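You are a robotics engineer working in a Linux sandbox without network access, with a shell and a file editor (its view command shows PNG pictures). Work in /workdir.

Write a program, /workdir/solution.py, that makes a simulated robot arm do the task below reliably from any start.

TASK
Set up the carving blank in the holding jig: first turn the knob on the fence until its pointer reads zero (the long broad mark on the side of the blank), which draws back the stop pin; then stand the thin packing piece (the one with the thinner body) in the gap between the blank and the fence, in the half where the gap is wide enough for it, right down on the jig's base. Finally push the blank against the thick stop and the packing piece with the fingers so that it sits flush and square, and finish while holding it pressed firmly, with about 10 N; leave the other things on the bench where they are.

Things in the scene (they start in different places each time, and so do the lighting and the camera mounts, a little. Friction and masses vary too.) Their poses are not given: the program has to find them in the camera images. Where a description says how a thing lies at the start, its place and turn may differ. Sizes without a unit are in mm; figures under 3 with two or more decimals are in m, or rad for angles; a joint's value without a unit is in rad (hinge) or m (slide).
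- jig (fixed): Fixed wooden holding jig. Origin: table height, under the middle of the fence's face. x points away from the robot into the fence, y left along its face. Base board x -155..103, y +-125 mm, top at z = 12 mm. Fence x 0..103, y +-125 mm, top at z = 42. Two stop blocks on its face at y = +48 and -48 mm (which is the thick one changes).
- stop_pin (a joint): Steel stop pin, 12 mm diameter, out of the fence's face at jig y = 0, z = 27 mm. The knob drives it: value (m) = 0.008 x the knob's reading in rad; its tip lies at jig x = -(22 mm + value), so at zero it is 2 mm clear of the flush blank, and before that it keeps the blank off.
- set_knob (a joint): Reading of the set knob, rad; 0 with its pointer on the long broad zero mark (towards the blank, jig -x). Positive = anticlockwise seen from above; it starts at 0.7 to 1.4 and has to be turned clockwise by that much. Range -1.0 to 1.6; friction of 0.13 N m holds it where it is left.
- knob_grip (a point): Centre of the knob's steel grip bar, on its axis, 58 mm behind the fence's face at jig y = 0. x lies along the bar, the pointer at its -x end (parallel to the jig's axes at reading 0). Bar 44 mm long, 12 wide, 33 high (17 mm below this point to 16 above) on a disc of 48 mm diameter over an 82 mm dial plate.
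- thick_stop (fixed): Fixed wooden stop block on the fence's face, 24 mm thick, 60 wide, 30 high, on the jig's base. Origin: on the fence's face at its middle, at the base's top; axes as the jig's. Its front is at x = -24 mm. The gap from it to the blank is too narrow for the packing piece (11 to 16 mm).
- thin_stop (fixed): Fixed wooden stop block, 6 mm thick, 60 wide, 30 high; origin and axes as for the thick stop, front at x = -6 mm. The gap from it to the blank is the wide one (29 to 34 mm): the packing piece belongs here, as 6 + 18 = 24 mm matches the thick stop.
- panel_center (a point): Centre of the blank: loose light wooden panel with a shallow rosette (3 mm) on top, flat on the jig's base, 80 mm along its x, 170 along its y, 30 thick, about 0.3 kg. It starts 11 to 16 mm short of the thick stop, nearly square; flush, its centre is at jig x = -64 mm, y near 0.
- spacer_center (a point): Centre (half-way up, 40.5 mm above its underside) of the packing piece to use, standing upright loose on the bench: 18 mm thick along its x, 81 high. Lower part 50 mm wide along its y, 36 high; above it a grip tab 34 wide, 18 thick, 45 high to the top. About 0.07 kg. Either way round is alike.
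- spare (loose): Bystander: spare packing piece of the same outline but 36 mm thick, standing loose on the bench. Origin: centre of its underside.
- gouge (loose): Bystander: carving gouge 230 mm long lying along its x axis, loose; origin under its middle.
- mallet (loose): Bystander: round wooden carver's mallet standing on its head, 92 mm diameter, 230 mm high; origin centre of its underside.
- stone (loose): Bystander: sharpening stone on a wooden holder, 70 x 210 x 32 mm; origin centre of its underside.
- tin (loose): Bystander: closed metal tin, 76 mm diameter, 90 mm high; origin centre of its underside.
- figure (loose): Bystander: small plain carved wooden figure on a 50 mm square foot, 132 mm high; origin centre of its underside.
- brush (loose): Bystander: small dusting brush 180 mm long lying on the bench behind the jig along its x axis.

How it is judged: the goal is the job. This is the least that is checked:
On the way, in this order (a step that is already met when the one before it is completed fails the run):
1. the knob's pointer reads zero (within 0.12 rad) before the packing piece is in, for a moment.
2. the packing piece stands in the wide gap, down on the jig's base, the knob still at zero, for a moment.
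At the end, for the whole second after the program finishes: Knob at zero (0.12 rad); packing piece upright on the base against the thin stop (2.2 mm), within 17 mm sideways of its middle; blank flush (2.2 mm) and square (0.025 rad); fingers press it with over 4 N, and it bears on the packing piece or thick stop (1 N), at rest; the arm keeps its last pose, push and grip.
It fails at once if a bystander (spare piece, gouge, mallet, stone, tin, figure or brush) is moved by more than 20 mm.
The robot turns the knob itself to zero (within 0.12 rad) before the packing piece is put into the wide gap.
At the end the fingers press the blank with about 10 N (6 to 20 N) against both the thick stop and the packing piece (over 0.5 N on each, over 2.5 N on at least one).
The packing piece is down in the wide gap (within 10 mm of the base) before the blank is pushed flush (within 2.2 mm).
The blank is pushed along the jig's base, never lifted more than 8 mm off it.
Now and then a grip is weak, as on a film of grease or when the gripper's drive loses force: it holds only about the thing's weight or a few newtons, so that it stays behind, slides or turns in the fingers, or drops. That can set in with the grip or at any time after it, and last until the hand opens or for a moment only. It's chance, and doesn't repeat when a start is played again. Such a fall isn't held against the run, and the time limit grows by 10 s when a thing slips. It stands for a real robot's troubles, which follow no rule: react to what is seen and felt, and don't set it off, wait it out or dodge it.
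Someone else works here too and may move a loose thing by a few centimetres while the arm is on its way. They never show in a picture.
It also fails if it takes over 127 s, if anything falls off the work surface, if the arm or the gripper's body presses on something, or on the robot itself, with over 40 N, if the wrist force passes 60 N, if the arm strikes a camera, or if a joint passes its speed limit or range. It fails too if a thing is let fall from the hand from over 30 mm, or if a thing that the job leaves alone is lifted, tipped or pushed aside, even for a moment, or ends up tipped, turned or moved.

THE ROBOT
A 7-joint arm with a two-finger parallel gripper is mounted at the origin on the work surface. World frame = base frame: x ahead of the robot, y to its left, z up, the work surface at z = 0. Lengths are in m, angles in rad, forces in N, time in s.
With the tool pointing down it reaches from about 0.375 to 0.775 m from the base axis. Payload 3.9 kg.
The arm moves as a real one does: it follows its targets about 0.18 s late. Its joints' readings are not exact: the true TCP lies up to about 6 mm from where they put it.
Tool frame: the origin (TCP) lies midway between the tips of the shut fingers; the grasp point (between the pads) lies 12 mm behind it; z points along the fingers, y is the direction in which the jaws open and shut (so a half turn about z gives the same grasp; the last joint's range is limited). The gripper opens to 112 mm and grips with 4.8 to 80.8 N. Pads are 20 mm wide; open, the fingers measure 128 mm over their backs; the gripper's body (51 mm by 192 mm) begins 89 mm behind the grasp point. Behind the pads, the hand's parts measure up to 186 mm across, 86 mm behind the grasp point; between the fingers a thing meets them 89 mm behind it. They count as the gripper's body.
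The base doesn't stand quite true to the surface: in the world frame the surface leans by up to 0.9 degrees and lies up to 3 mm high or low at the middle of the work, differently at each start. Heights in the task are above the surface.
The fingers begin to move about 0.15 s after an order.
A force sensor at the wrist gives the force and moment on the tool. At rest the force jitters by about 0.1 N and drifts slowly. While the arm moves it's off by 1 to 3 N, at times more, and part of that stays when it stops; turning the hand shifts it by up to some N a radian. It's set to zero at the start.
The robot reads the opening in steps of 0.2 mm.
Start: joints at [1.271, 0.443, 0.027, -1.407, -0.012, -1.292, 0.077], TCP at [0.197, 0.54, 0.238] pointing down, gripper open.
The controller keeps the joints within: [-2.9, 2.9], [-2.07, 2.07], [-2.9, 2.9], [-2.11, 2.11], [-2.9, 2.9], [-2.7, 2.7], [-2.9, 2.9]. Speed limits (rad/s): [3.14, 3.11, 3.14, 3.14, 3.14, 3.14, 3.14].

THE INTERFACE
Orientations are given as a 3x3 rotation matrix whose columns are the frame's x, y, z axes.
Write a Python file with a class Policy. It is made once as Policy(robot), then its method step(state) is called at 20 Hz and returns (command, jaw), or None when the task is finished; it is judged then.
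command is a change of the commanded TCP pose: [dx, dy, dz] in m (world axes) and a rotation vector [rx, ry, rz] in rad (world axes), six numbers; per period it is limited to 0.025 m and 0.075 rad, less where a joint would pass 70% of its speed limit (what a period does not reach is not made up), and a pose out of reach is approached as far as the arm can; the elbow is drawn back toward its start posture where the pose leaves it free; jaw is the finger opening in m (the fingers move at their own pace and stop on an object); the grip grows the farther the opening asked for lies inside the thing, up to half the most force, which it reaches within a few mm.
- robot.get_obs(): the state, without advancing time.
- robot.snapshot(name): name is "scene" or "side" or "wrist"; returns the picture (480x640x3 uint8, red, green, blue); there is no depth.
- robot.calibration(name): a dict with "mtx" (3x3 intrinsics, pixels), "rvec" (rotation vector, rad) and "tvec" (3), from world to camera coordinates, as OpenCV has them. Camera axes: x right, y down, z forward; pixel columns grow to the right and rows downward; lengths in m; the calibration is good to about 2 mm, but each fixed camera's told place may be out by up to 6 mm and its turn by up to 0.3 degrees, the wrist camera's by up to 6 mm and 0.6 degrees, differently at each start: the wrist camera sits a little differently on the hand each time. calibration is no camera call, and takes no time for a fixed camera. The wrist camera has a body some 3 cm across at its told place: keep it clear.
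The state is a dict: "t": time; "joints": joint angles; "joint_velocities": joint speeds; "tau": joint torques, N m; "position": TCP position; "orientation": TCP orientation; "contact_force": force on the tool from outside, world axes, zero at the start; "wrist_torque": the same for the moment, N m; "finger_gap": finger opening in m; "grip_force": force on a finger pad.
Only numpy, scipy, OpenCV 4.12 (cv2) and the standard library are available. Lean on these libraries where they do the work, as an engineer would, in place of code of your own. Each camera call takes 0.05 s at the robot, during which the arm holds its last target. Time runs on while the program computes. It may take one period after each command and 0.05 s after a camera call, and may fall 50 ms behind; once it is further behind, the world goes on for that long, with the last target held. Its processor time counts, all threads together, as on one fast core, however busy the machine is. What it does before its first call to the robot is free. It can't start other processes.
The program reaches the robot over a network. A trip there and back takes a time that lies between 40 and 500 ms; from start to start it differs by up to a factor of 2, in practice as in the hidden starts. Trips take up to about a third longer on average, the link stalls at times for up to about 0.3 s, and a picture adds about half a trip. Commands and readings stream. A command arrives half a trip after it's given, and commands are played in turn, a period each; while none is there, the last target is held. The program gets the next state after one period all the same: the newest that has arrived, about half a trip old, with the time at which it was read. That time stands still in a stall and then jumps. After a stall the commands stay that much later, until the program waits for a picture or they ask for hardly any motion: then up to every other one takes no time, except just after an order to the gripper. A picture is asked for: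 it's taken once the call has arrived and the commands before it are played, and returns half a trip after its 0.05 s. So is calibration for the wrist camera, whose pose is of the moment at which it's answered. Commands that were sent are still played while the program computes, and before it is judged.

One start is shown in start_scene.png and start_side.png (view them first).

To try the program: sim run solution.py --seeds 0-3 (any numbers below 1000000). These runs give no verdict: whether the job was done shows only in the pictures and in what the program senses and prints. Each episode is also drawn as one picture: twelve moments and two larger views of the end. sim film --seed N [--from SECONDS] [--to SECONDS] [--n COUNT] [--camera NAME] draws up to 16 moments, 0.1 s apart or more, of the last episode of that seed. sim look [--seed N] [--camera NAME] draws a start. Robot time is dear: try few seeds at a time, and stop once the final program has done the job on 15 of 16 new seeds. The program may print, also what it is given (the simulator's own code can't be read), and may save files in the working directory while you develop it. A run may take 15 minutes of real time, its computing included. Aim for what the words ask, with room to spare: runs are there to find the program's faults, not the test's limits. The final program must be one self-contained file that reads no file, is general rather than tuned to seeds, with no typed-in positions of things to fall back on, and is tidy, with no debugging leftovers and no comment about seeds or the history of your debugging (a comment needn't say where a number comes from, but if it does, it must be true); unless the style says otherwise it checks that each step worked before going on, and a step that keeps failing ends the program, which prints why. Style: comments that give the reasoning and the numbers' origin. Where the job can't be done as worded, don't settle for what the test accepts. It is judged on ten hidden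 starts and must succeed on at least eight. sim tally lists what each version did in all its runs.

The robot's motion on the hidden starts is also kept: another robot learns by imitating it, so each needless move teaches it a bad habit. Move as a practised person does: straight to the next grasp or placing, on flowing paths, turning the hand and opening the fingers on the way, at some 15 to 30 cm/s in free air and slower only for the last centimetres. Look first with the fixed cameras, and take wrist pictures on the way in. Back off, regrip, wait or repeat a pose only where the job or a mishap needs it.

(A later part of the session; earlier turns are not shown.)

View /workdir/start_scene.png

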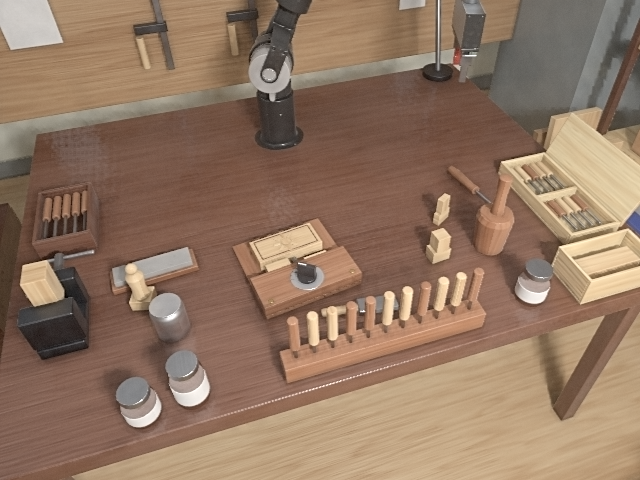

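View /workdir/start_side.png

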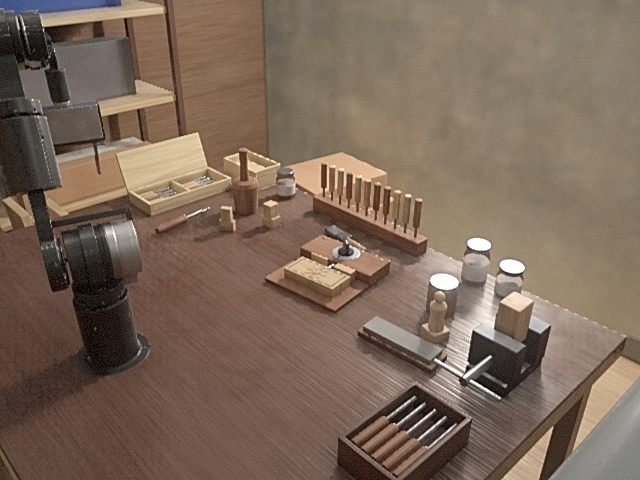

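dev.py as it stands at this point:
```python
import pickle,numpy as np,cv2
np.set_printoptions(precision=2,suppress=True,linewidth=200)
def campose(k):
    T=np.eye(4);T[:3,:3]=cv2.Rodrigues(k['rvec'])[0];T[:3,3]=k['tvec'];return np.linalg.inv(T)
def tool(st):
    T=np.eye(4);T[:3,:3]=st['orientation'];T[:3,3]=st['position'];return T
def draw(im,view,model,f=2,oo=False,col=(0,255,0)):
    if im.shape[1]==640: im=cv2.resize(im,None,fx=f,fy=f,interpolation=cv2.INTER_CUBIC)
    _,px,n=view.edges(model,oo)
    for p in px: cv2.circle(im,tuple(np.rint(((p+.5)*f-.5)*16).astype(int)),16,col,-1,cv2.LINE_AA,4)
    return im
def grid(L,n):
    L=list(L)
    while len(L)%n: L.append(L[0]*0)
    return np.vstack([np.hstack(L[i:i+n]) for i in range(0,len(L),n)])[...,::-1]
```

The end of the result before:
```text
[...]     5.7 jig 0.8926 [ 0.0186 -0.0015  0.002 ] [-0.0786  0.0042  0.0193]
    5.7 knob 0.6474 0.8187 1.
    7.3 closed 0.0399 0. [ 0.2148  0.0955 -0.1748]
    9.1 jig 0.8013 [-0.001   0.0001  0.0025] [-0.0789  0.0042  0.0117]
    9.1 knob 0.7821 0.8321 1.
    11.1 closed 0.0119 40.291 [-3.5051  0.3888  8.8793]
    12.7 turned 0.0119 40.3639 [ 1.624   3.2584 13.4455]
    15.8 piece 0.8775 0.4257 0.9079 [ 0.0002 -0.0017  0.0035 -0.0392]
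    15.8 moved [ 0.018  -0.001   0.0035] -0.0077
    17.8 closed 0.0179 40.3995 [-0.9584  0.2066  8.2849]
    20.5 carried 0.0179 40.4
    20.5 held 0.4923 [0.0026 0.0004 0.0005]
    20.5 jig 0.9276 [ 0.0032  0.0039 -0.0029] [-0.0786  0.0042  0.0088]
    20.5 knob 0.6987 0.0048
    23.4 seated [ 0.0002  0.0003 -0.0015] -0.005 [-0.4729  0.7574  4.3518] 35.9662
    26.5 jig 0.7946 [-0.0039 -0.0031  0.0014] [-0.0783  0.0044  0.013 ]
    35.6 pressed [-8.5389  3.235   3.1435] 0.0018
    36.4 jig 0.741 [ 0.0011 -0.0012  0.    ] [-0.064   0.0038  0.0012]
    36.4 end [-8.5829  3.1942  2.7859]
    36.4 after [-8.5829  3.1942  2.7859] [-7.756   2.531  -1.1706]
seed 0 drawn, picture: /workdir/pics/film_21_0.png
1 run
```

View /workdir/v.png

```bash
cd /workdir; cat > lg.py <<'E'
import sys;from dev import *
from scipy.spatial.transform import Rotation as R
N,L,P=pickle.load(open(f'data/r_{sys.argv[1]}.pkl','rb'))
a,b,k=float(sys.argv[2]),float(sys.argv[3]),int(sys.argv[4])
for st,T,j in L[::k]:
    if a<=st['t']<=b: print('%.2f'%st['t'],T[:3,3]*1000,(st['position']-T[:3,3])*1000,(R.from_matrix(st['orientation']@T[:3,:3].T).as_rotvec()*1000).round(),'F',st['contact_force'].round(1),'%.1f %.1f %.1f'%(j*1000,st['finger_gap']*1000,st['grip_force']))
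E
python3 lg.py 0 9.5 13.5 3; echo;python3 lg.py 0 16.5 18.6 3; echo; python3 lg.py 0 21 24.5 2; echo; python3 lg.py 0 27.5 40 5
```

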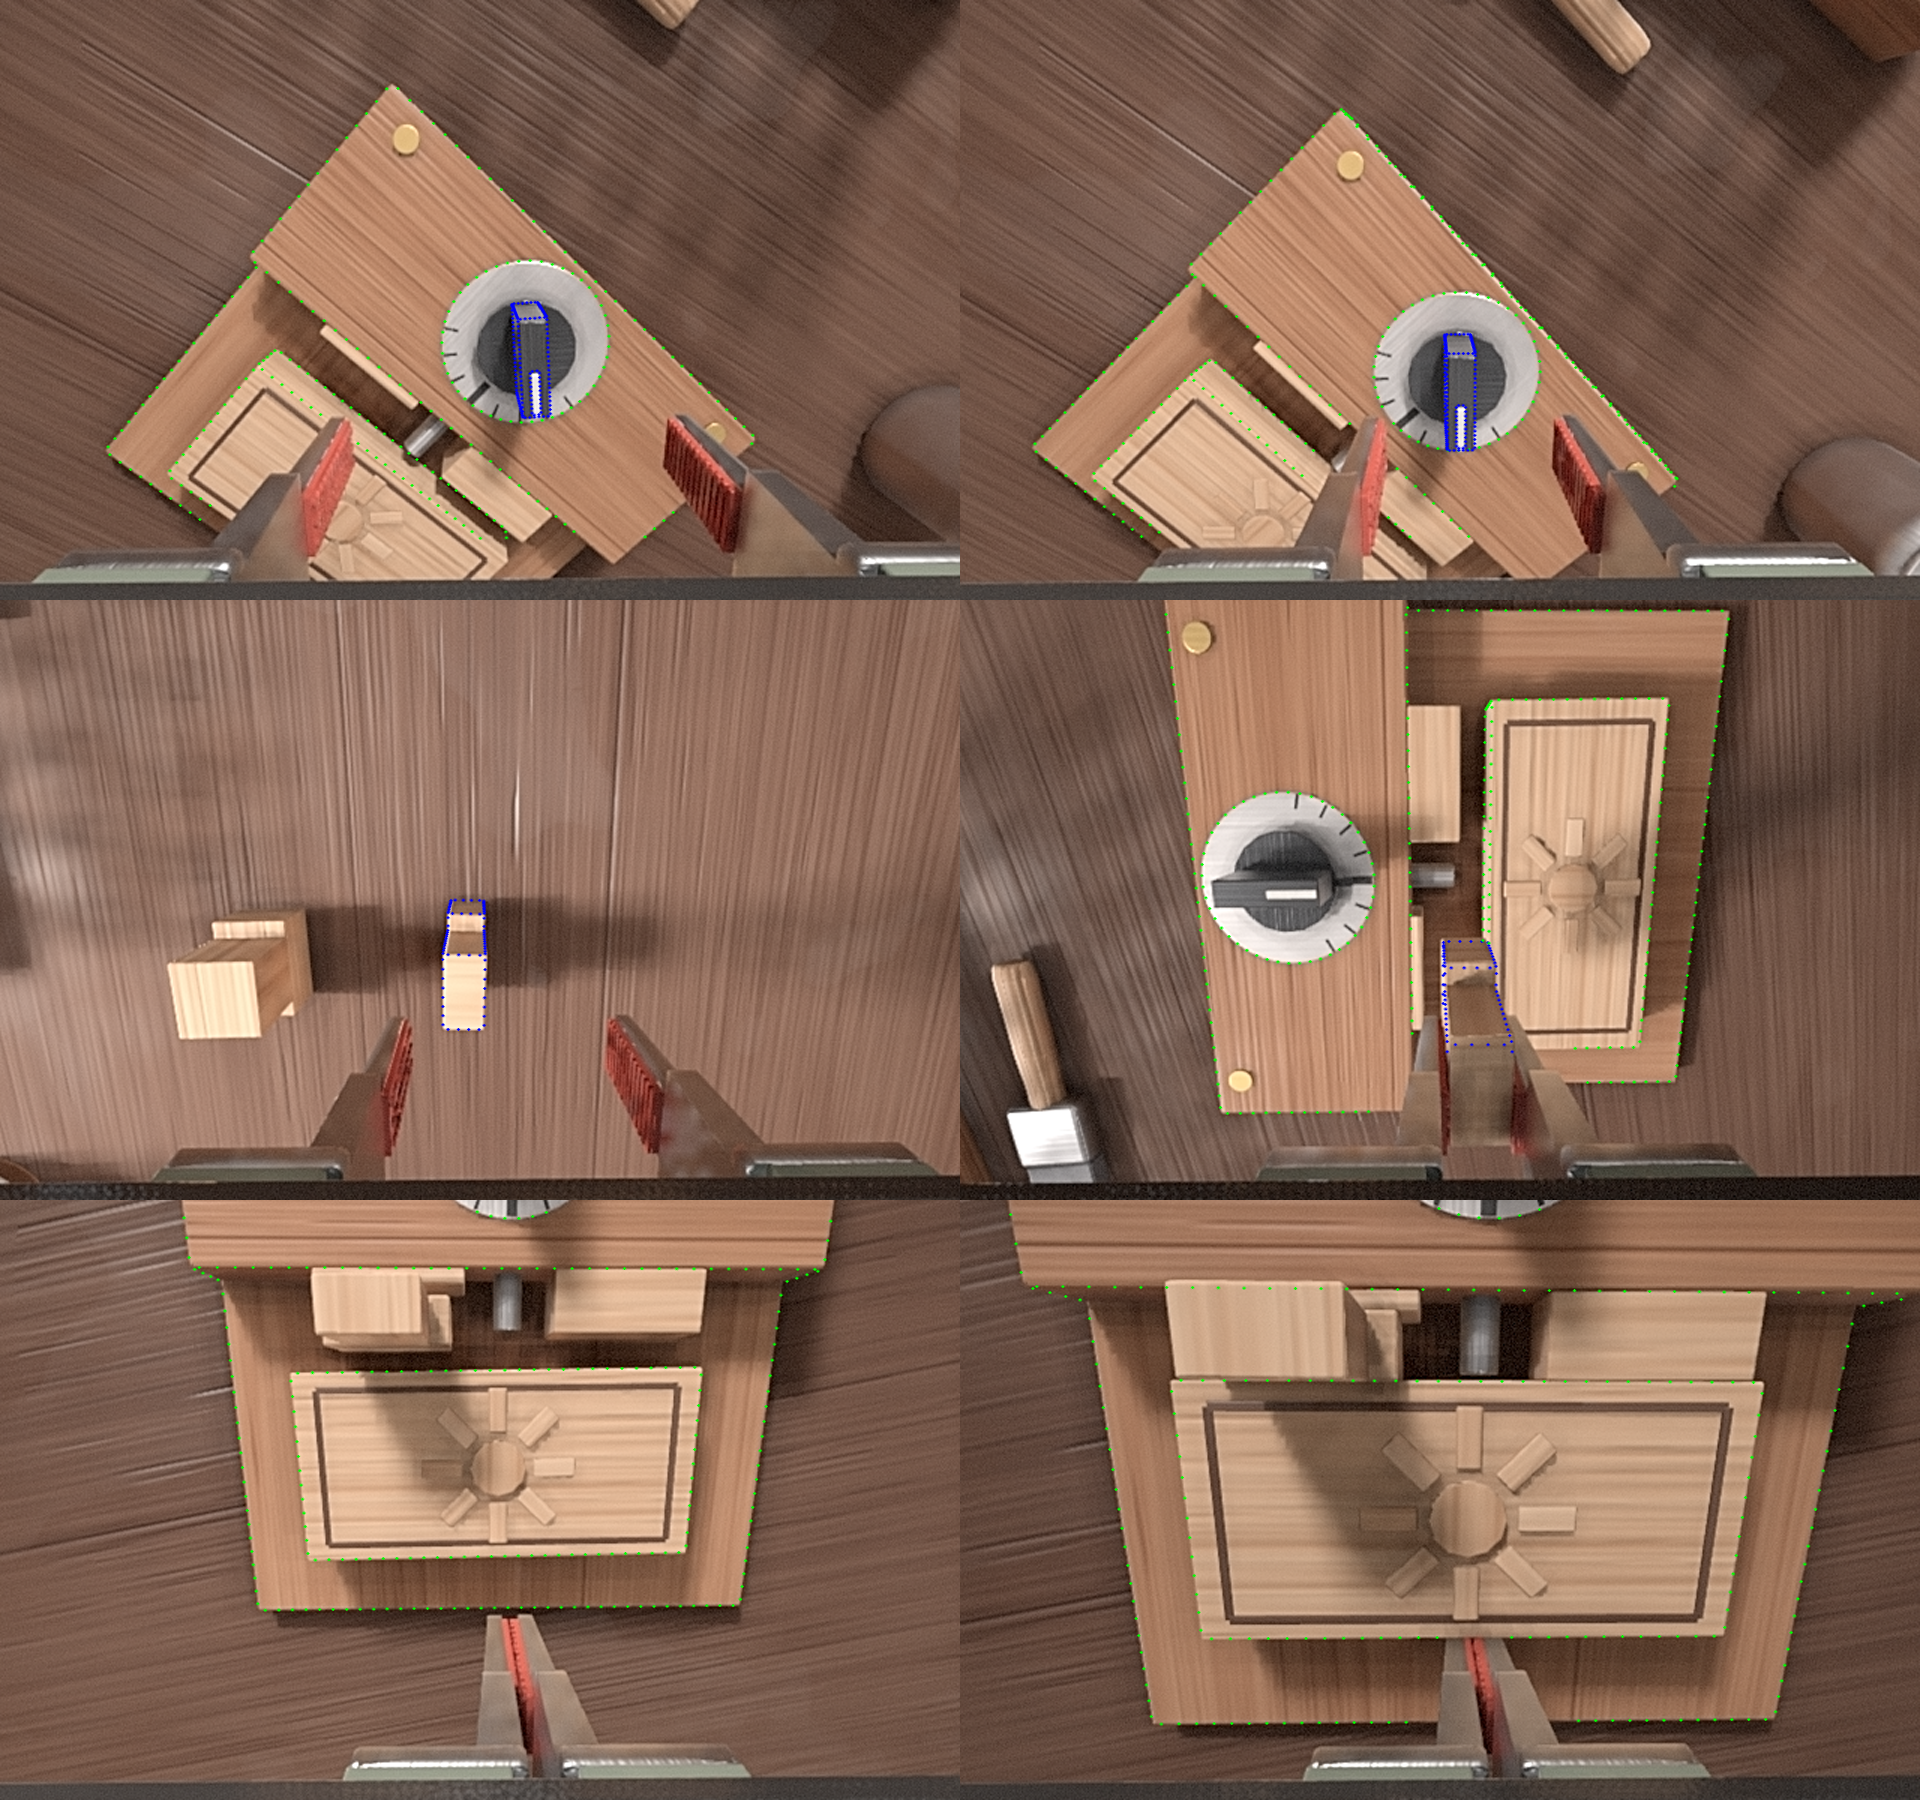

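```text
9.57 [ 636.66 -125.36   84.83] [ 1.39 -0.97 42.35] [  1.  -1. -13.] F [ 0.8 -0.3 -0.1] 40.0 60.0 0.0
9.79 [ 636.63 -125.34   68.23] [ 1.62 -0.88 58.89] [  1.  -1. -12.] F [ 0.6 -0.3 -0.1] 40.0 53.1 0.0
9.93 [ 636.63 -125.34   62.53] [ 3.7  -1.1  62.64] [ -0.  -9. -11.] F [ 0.6 -0.2  0.4] 40.0 41.2 0.0
10.07 [ 636.63 -125.34   62.27] [ 2.97 -0.53 49.53] [ -1. -10.  -6.] F [0.6 0.3 0.5] 0.0 40.2 0.0
10.24 [ 636.63 -125.34   62.27] [ 0.94  0.16 24.25] [ 1. -3. -2.] F [-0.1  0.3  0.2] 0.0 39.9 0.0
10.38 [ 636.63 -125.34   62.27] [-0.    0.33  8.4 ] [ 1. -0. -1.] F [ 0.6 -0.3 -0.7] 0.0 39.9 0.0
10.54 [ 636.63 -125.34   62.27] [0.   0.32 1.92] [ 1. -0.  1.] F [ 0.9 -0.3 -0. ] 0.0 39.9 0.0
10.69 [ 636.63 -125.34   62.27] [0.33 0.28 1.12] [ 1. -1.  1.] F [ 0.8 -0.3  0.4] 0.0 34.0 0.0
10.81 [ 636.63 -125.34   62.27] [0.29 0.3  0.79] [ 1. -1.  1.] F [ 0.6 -0.4  0.3] 0.0 20.3 0.0
10.98 [ 636.63 -125.34   62.27] [ 0.68 -0.21  0.67] [ 0. -2.  0.] F [-1.1 -0.7  6. ] 0.0 11.9 40.3
11.14 [ 636.63 -125.34   62.27] [ 0.68 -0.23  0.61] [ 0. -2.  7.] F [-4.   0.5 14.5] 0.0 11.9 40.3
11.26 [ 636.63 -125.34   62.27] [ 0.68 -0.24  0.58] [-0. -2. 83.] F [-5.3  1.  17.5] 0.0 11.9 40.3
11.43 [ 636.63 -125.34   62.27] [ 0.71 -0.22  0.56] [ -0.  -1. 250.] F [-5.9  1.8 21.3] 0.0 11.9 40.3
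11.59 [ 636.63 -125.34   62.27] [ 0.7  -0.24  0.54] [ -0.  -1. 437.] F [-6.5  1.9 24.5] 0.0 11.9 40.3
11.71 [ 636.63 -125.34   62.27] [ 0.7  -0.25  0.54] [ -0.  -1. 613.] F [-6.5  1.7 24.7] 0.0 11.9 40.3
11.89 [ 636.63 -125.34   62.27] [ 0.56 -0.27  0.65] [  1.  -4. 666.] F [6.6 1.3 7.6] 0.0 11.9 40.3
12.01 [ 636.63 -125.34   62.27] [ 0.6  -0.33  0.6 ] [  1.  -5. 602.] F [ 3.6  2.8 10.5] 0.0 11.9 40.3
12.18 [ 636.63 -125.34   62.27] [ 0.63 -0.36  0.57] [  1.  -6. 396.] F [ 2.4  3.6 12.9] 0.0 11.9 40.3
12.34 [ 636.63 -125.34   62.27] [ 0.65 -0.39  0.56] [  1.  -5. 208.] F [ 2.5  3.7 13.3] 0.0 11.9 40.3
12.49 [ 636.63 -125.34   62.27] [ 0.66 -0.41  0.54] [ 1. -5. 77.] F [ 2.2  3.8 13.7] 0.0 11.9 40.4
12.64 [ 636.63 -125.34   62.27] [ 0.63 -0.45  0.53] [ 1. -5. 20.] F [ 2.2  3.1 13.5] 0.0 11.9 40.4
12.78 [ 636.63 -125.34   62.27] [ 0.65 -0.38  0.52] [ 1. -5.  4.] F [ 1.6  1.  14.1] 60.0 11.9 40.4
12.91 [ 636.63 -125.34   63.02] [ 0.72 -0.4  -0.34] [-2. -3.  1.] F [-1.2 -0.  26.6] 60.0 11.9 40.4
13.09 [ 636.63 -125.34   71.56] [ 0.8  -0.4  -8.94] [-2. -1.  1.] F [-5.4  1.6 34.4] 60.0 11.9 40.4
13.24 [ 636.52 -124.77   90.  ] [  0.67  -0.94 -28.27] [-2.  0.  3.] F [ 1.3 -2.2 -2.6] 60.0 13.4 0.0
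13.37 [ 634.23 -113.3   105.57] [  1.19 -11.22 -45.93] [ 1.  5. 45.] F [ 1.  -1.2  0.3] 70.0 26.5 0.0

16.52 [580.54 244.85  49.01] [-14.09   0.07  66.5 ] [-3.  4.  5.] F [-0.4 -2.3  0.8] 50.0 50.6 0.0
16.68 [580.54 244.85  42.  ] [-6.37 -0.48 59.53] [-3.  3.  1.] F [ 0.1 -2.2  0.8] 50.0 50.1 0.0
16.83 [580.54 244.85  41.51] [ 1.03  0.97 43.56] [-0. -3.  0.] F [ 0.7 -2.2  0.8] 0.0 50.1 0.0
16.99 [580.54 244.85  41.51] [ 1.21  0.92 23.36] [-1. -1.  0.] F [ 0.  -2.9 -0. ] 0.0 50.1 0.0
17.13 [580.54 244.85  41.51] [0.42 0.53 9.32] [-2.  0.  0.] F [-0.1 -2.5  0.3] 0.0 50.1 0.0
17.27 [580.54 244.85  41.51] [0.17 0.4  2.81] [-2.  1.  0.] F [-0.1 -2.7 -0.1] 0.0 50.1 0.0
17.39 [580.54 244.85  41.51] [0.26 0.33 0.98] [-2.  0.  0.] F [ 0.2 -2.9  0.2] 0.0 48.6 0.0
17.58 [580.54 244.85  41.51] [-0.31  0.01 -1.08] [-3.  2. -0.] F [-0.1 -2.7 -0. ] 0.0 27.3 0.0
17.73 [580.54 244.85  41.51] [-0.19 -0.11 -1.75] [-4.  3.  0.] F [-1.1 -2.6  6.8] 0.0 17.9 40.4
17.86 [580.54 244.85  43.01] [-0.22 -0.1  -3.24] [-4.  3.  0.] F [-1.1 -2.3  8.9] 0.0 17.9 40.4
18.03 [580.54 244.85  60.08] [ -0.21  -0.12 -20.32] [-4.  3.  0.] F [-1.1 -2.4  8.9] 0.0 17.9 40.4
18.18 [580.53 244.62  97.27] [ -0.19   0.09 -57.51] [-4.  3.  0.] F [-1.  -2.3  8.8] 0.0 17.9 40.4
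18.32 [580.1  235.5  129.73] [  0.22   9.25 -89.94] [-4.  3.  5.] F [-0.8 -2.5  7.5] 0.0 17.9 40.4
18.46 [578.67 204.49 139.32] [  1.8   40.52 -98.57] [-3.  2. 23.] F [-0.2 -2.7 -1.7] 0.0 17.9 40.4

21.02 [569.8  -56.44  74.09] [-3.25 -5.93 54.65] [-2.  0. -2.] F [-0.4 -2.5 -0.4] 17.0 17.9 40.4
21.14 [569.81 -56.42  64.21] [-2.69 -5.63 63.45] [-2. -2. -2.] F [-0.4 -2.5 -0.3] 17.0 17.9 40.4
21.26 [569.81 -56.42  58.07] [-1.12 -4.44 64.87] [-2. -6. -2.] F [ 0.3 -2.9  0.6] 17.0 17.9 36.0
21.35 [569.81 -56.42  54.72] [-0.42 -2.78 58.52] [-1. -5. -1.] F [-0.2 -2.8  0.2] 17.0 17.9 36.0
21.45 [569.81 -56.42  53.12] [-0.1  -1.05 46.36] [-1. -2. -0.] F [-0.3 -2.7 -0.4] 17.0 17.9 36.0
21.56 [569.81 -56.42  52.72] [-0.01  0.   31.68] [-1.  0.  0.] F [-0.6 -2.3 -1.1] 17.0 17.9 36.0
21.65 [569.81 -56.42  52.5 ] [-0.15  0.24 20.88] [-1.  1.  0.] F [-0.3 -1.8 -0.8] 17.0 17.9 36.0
21.77 [569.81 -56.42  52.1 ] [-0.18  0.25 11.2 ] [-1.  2. -0.] F [-0.  -2.  -0.5] 17.0 17.9 36.0
21.84 [569.81 -56.42  51.7 ] [-0.11  0.24  7.5 ] [-1.  1. -0.] F [ 0.2 -2.5 -0.5] 17.0 17.9 36.0
21.95 [569.81 -56.42  51.3 ] [0.06 0.24 4.47] [-1.  1. -0.] F [-0.3 -2.5 -0.6] 17.0 17.9 36.0
22.02 [569.81 -56.42  50.9 ] [0.17 0.26 3.68] [-1.  0. -0.] F [-0.3 -2.5 -0.6] 17.0 17.9 36.0
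22.15 [569.81 -56.42  50.5 ] [0.29 0.24 3.28] [-1. -0. -0.] F [-0.5 -2.5 -0.6] 17.0 17.9 36.0
22.15 [569.81 -56.42  50.1 ] [0.29 0.24 3.68] [-1. -0. -0.] F [-0.5 -2.5 -0.6] 17.0 17.9 36.0
22.37 [569.81 -56.42  49.7 ] [0.3  0.32 3.09] [-1. -0. -0.] F [-0.3 -2.2 -0.3] 17.0 17.9 36.0
22.44 [569.81 -56.42  49.3 ] [0.25 0.3  3.14] [-1.  0. -0.] F [-0.2 -2.4 -0.5] 17.0 17.9 36.0
22.50 [569.81 -56.42  48.9 ] [0.23 0.34 3.31] [-1.  0.  0.] F [-0.2 -2.5 -0.5] 17.0 17.9 36.0
22.63 [569.81 -56.42  48.5 ] [0.21 0.3  3.47] [-1.  0. -0.] F [-0.3 -2.6 -0.6] 17.0 17.9 36.0
22.76 [569.81 -56.42  48.1 ] [0.22 0.3  3.51] [-1.  0. -0.] F [-0.5 -2.5 -0.3] 17.0 17.9 36.0
22.87 [569.81 -56.42  47.7 ] [0.2  0.32 3.48] [-1.  0. -0.] F [ 0.1 -2.3 -0.5] 17.0 17.9 36.0
22.96 [569.81 -56.42  47.3 ] [0.17 0.31 3.51] [-1.  0. -0.] F [-0.5 -2.3 -0.5] 17.0 17.9 36.0
23.07 [569.81 -56.42  46.9 ] [0.21 0.35 3.49] [-1.  0.  0.] F [-0.5 -2.7 -0.3] 17.0 17.9 36.0
23.10 [569.81 -56.42  46.5 ] [0.18 0.29 3.76] [-1.  0. -0.] F [-0.3 -2.4 -0.4] 17.0 17.9 36.0
23.27 [569.81 -56.42  46.1 ] [0.19 0.31 3.49] [-1.  0. -0.] F [-0.3 -2.6 -0.5] 17.0 17.9 36.0
23.35 [569.81 -56.42  45.7 ] [0.2  0.31 3.58] [-1.  0. -0.] F [-0.3 -2.2  1. ] 17.0 17.9 36.0
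23.44 [569.81 -56.42  49.23] [ 0.27  0.33 -0.06] [-1.  0.  0.] F [-1.1 -1.5  5.4] 40.0 17.9 36.0
23.55 [569.81 -56.42  49.23] [ 0.51  0.27 -0.11] [-2. -0.  0.] F [-1.6 -1.3 10.7] 40.0 17.9 36.0
23.65 [569.81 -56.42  50.73] [ 0.63  0.2  -1.65] [-2. -0.  0.] F [-2.7 -1.  16.1] 40.0 17.9 36.0
23.77 [569.81 -56.42  59.4 ] [  0.64   0.16 -10.33] [-2.  0.  0.] F [-4.9  0.2 24.4] 40.0 17.9 36.0
23.87 [569.57 -56.48  78.03] [  1.05   0.14 -29.  ] [-2. -0. -3.] F [-5.3  0.3 27.3] 40.0 17.9 35.9
23.97 [567.56 -56.96  98.53] [  3.14   0.58 -49.52] [ -2.   0. -28.] F [-6.5  0.8 31.8] 40.0 17.9 35.9
24.06 [562.03 -58.27 110.08] [  8.75   1.87 -61.07] [ -2.  -0. -99.] F [-6.8  1.1 34.5] 0.0 17.9 35.9
24.06 [553.41 -60.33 112.38] [ 17.38   3.92 -63.37] [  -2.   -0. -209.] F [-6.8  1.1 34.5] 0.0 17.9 35.9
24.06 [543.66 -62.64 111.34] [ 27.13   6.24 -62.33] [  -2.   -0. -333.] F [-6.8  1.1 34.5] 0.0 17.9 35.9
24.34 [533.85 -64.98 110.12] [ 35.74   8.77 -62.22] [  -2.    2. -458.] F [ 0.2 -3.  -0.3] 0.0 39.4 0.0
24.43 [524.04 -67.31 108.9 ] [ 41.95  11.26 -56.96] [  -4.   10. -583.] F [-1.  -2.9 -1.4] 0.0 39.9 0.0

27.58 [458.83 -90.68  26.33] [-12.26   4.23  42.26] [-0. -3. -0.] F [ 1.2 -0.9  0.5] 0.0 0.5 0.0
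27.88 [464.81 -91.82  26.37] [-18.9    4.23   8.15] [ 0.  1. -0.] F [ 0.8 -1.6 -0.2] 0.0 0.5 0.0
28.12 [465.81 -92.01  26.37] [-17.08   3.43   0.01] [0. 4. 0.] F [ 0.8 -1.1  0. ] 0.0 0.5 0.0
28.37 [466.41 -92.13  26.36] [-6.78  1.77  0.55] [-0. -4. -0.] F [ 0.4 -1.  -0.1] 0.0 0.5 0.2
28.42 [466.77 -92.2   26.35] [-5.9   1.57  0.55] [-0. -3. -0.] F [ 0.2 -1.1  0.2] 0.0 0.5 0.2
28.87 [467.18 -92.27  26.34] [-1.25  0.6   0.6 ] [-0. -1. -0.] F [ 0.6 -0.9 -0.4] 0.0 0.5 0.3
29.12 [467.62 -92.36  26.33] [-1.11  0.58  0.67] [-0. -1. -0.] F [ 0.7 -1.1 -0.5] 0.0 0.5 0.3
29.37 [468.03 -92.44  26.32] [-1.11  0.56  0.69] [-0. -1. -0.] F [ 0.5 -1.1 -0.2] 0.0 0.5 0.3
29.62 [468.44 -92.51  26.31] [-1.13  0.58  0.68] [-0. -1. -0.] F [ 0.2 -1.  -0.2] 0.0 0.5 0.3
29.86 [468.84 -92.59  26.3 ] [-1.24  0.61  0.68] [-0. -1. -0.] F [ 0.2 -0.6  0.5] 0.0 0.5 0.6
30.10 [469.22 -92.66  26.3 ] [-1.19  0.66  0.66] [-0. -1.  0.] F [-0.2 -0.5  1. ] 0.0 0.5 0.7
30.36 [469.58 -92.73  26.3 ] [-1.17  0.59  0.63] [-0. -1. -0.] F [-0.7 -0.3  1.4] 0.0 0.5 0.9
30.61 [469.87 -92.79  26.32] [-1.41  0.64  0.6 ] [-0. -0. -0.] F [-2.1  0.4  3.5] 0.0 0.5 1.8
30.87 [470.05 -92.82  26.35] [-1.59  0.66  0.53] [ 0.  1. -0.] F [-3.9  1.1  5.1] 0.0 0.5 2.7
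31.09 [470.2  -92.85  26.4 ] [-1.76  0.68  0.46] [ 0.  1. -0.] F [-4.6  1.4  6. ] 0.0 0.5 3.2
31.33 [470.33 -92.88  26.46] [-1.91  0.69  0.4 ] [ 0.  2. -0.] F [-5.3  1.8  7.1] 0.0 0.5 3.5
31.59 [470.44 -92.9   26.52] [-1.99  0.73  0.35] [ 0.  3. -0.] F [-5.7  2.   7.1] 0.0 0.5 3.7
31.82 [470.54 -92.91  26.58] [-2.11  0.74  0.26] [ 0.  3. -0.] F [-5.8  1.9  7.2] 0.0 0.5 3.8
32.10 [470.64 -92.93  26.63] [-2.23  0.76  0.23] [ 1.  3. -0.] F [-6.1  1.9  6.6] 0.0 0.5 3.9
32.31 [470.72 -92.95  26.69] [-2.29  0.79  0.17] [ 1.  4. -0.] F [-6.   1.8  6.3] 0.0 0.5 4.0
32.61 [470.81 -92.97  26.74] [-2.36  0.83  0.13] [ 1.  4. -0.] F [-6.2  1.9  6.1] 0.0 0.5 4.0
32.87 [470.9  -92.98  26.79] [-2.45  0.82  0.1 ] [ 1.  4. -0.] F [-6.2  1.9  5.7] 0.0 0.5 4.0
33.09 [470.98 -93.    26.83] [-2.55  0.84  0.06] [ 1.  4. -0.] F [-6.3  1.9  5.2] 0.0 0.5 4.1
33.37 [471.06 -93.01  26.87] [-2.64  0.85  0.02] [ 1.  4. -0.] F [-6.5  1.8  4.9] 0.0 0.5 4.1
33.55 [471.13 -93.03  26.91] [-2.7   0.86 -0.01] [ 1.  5. -0.] F [-6.5  1.9  4.6] 0.0 0.5 4.1
33.86 [471.21 -93.04  26.94] [-2.77  0.89 -0.03] [ 1.  5. -0.] F [-6.7  1.8  4.3] 0.0 0.5 4.2
34.08 [471.28 -93.06  26.97] [-2.84  0.9  -0.07] [ 1.  5. -0.] F [-6.8  2.   4.1] 0.0 0.5 4.2
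34.37 [471.34 -93.07  27.  ] [-2.91  0.92 -0.09] [ 1.  5. -0.] F [-6.8  1.8  4. ] 0.0 0.5 4.3
34.60 [471.39 -93.08  27.03] [-2.97  0.92 -0.12] [ 1.  5. -0.] F [-7.   1.9  3.6] 0.0 0.5 4.3
34.85 [471.45 -93.09  27.05] [-3.02  0.94 -0.15] [ 1.  6. -0.] F [-7.   1.9  3.4] 0.0 0.5 4.4
35.10 [471.5  -93.1   27.07] [-3.08  0.95 -0.15] [ 1.  6. -0.] F [-7.   2.   3.4] 0.0 0.5 4.4
35.37 [471.55 -93.11  27.1 ] [-3.14  0.96 -0.19] [ 1.  6. -0.] F [-7.1  2.   3.4] 0.0 0.5 4.4
35.58 [471.59 -93.12  27.12] [-3.15  0.99 -0.21] [ 1.  6. -0.] F [-7.2  1.9  3.3] 0.0 0.5 4.4
36.45 [471.59 -93.12  27.12] [-3.15  0.94 -0.17] [ 1.  6. -1.] F [-7.3  1.9  2.9] 0.0 0.5 4.5
36.70 [471.59 -93.12  27.12] [-3.18  0.96 -0.2 ] [ 1.  6. -0.] F [-7.4  1.9  3. ] 0.0 0.5 4.5
36.96 [471.59 -93.12  27.12] [-3.15  0.96 -0.19] [ 1.  6. -0.] F [-7.2  2.1  2.7] 0.0 0.5 4.4
37.22 [471.59 -93.12  27.12] [-3.16  0.94 -0.16] [1. 6. 0.] F [-6.3  1.2  0.4] 0.0 0.5 4.0
37.46 [471.59 -93.12  27.12] [-3.17  0.98 -0.13] [ 1.  6. -0.] F [-6.7  1.3 -0.7] 0.0 0.5 4.1
```

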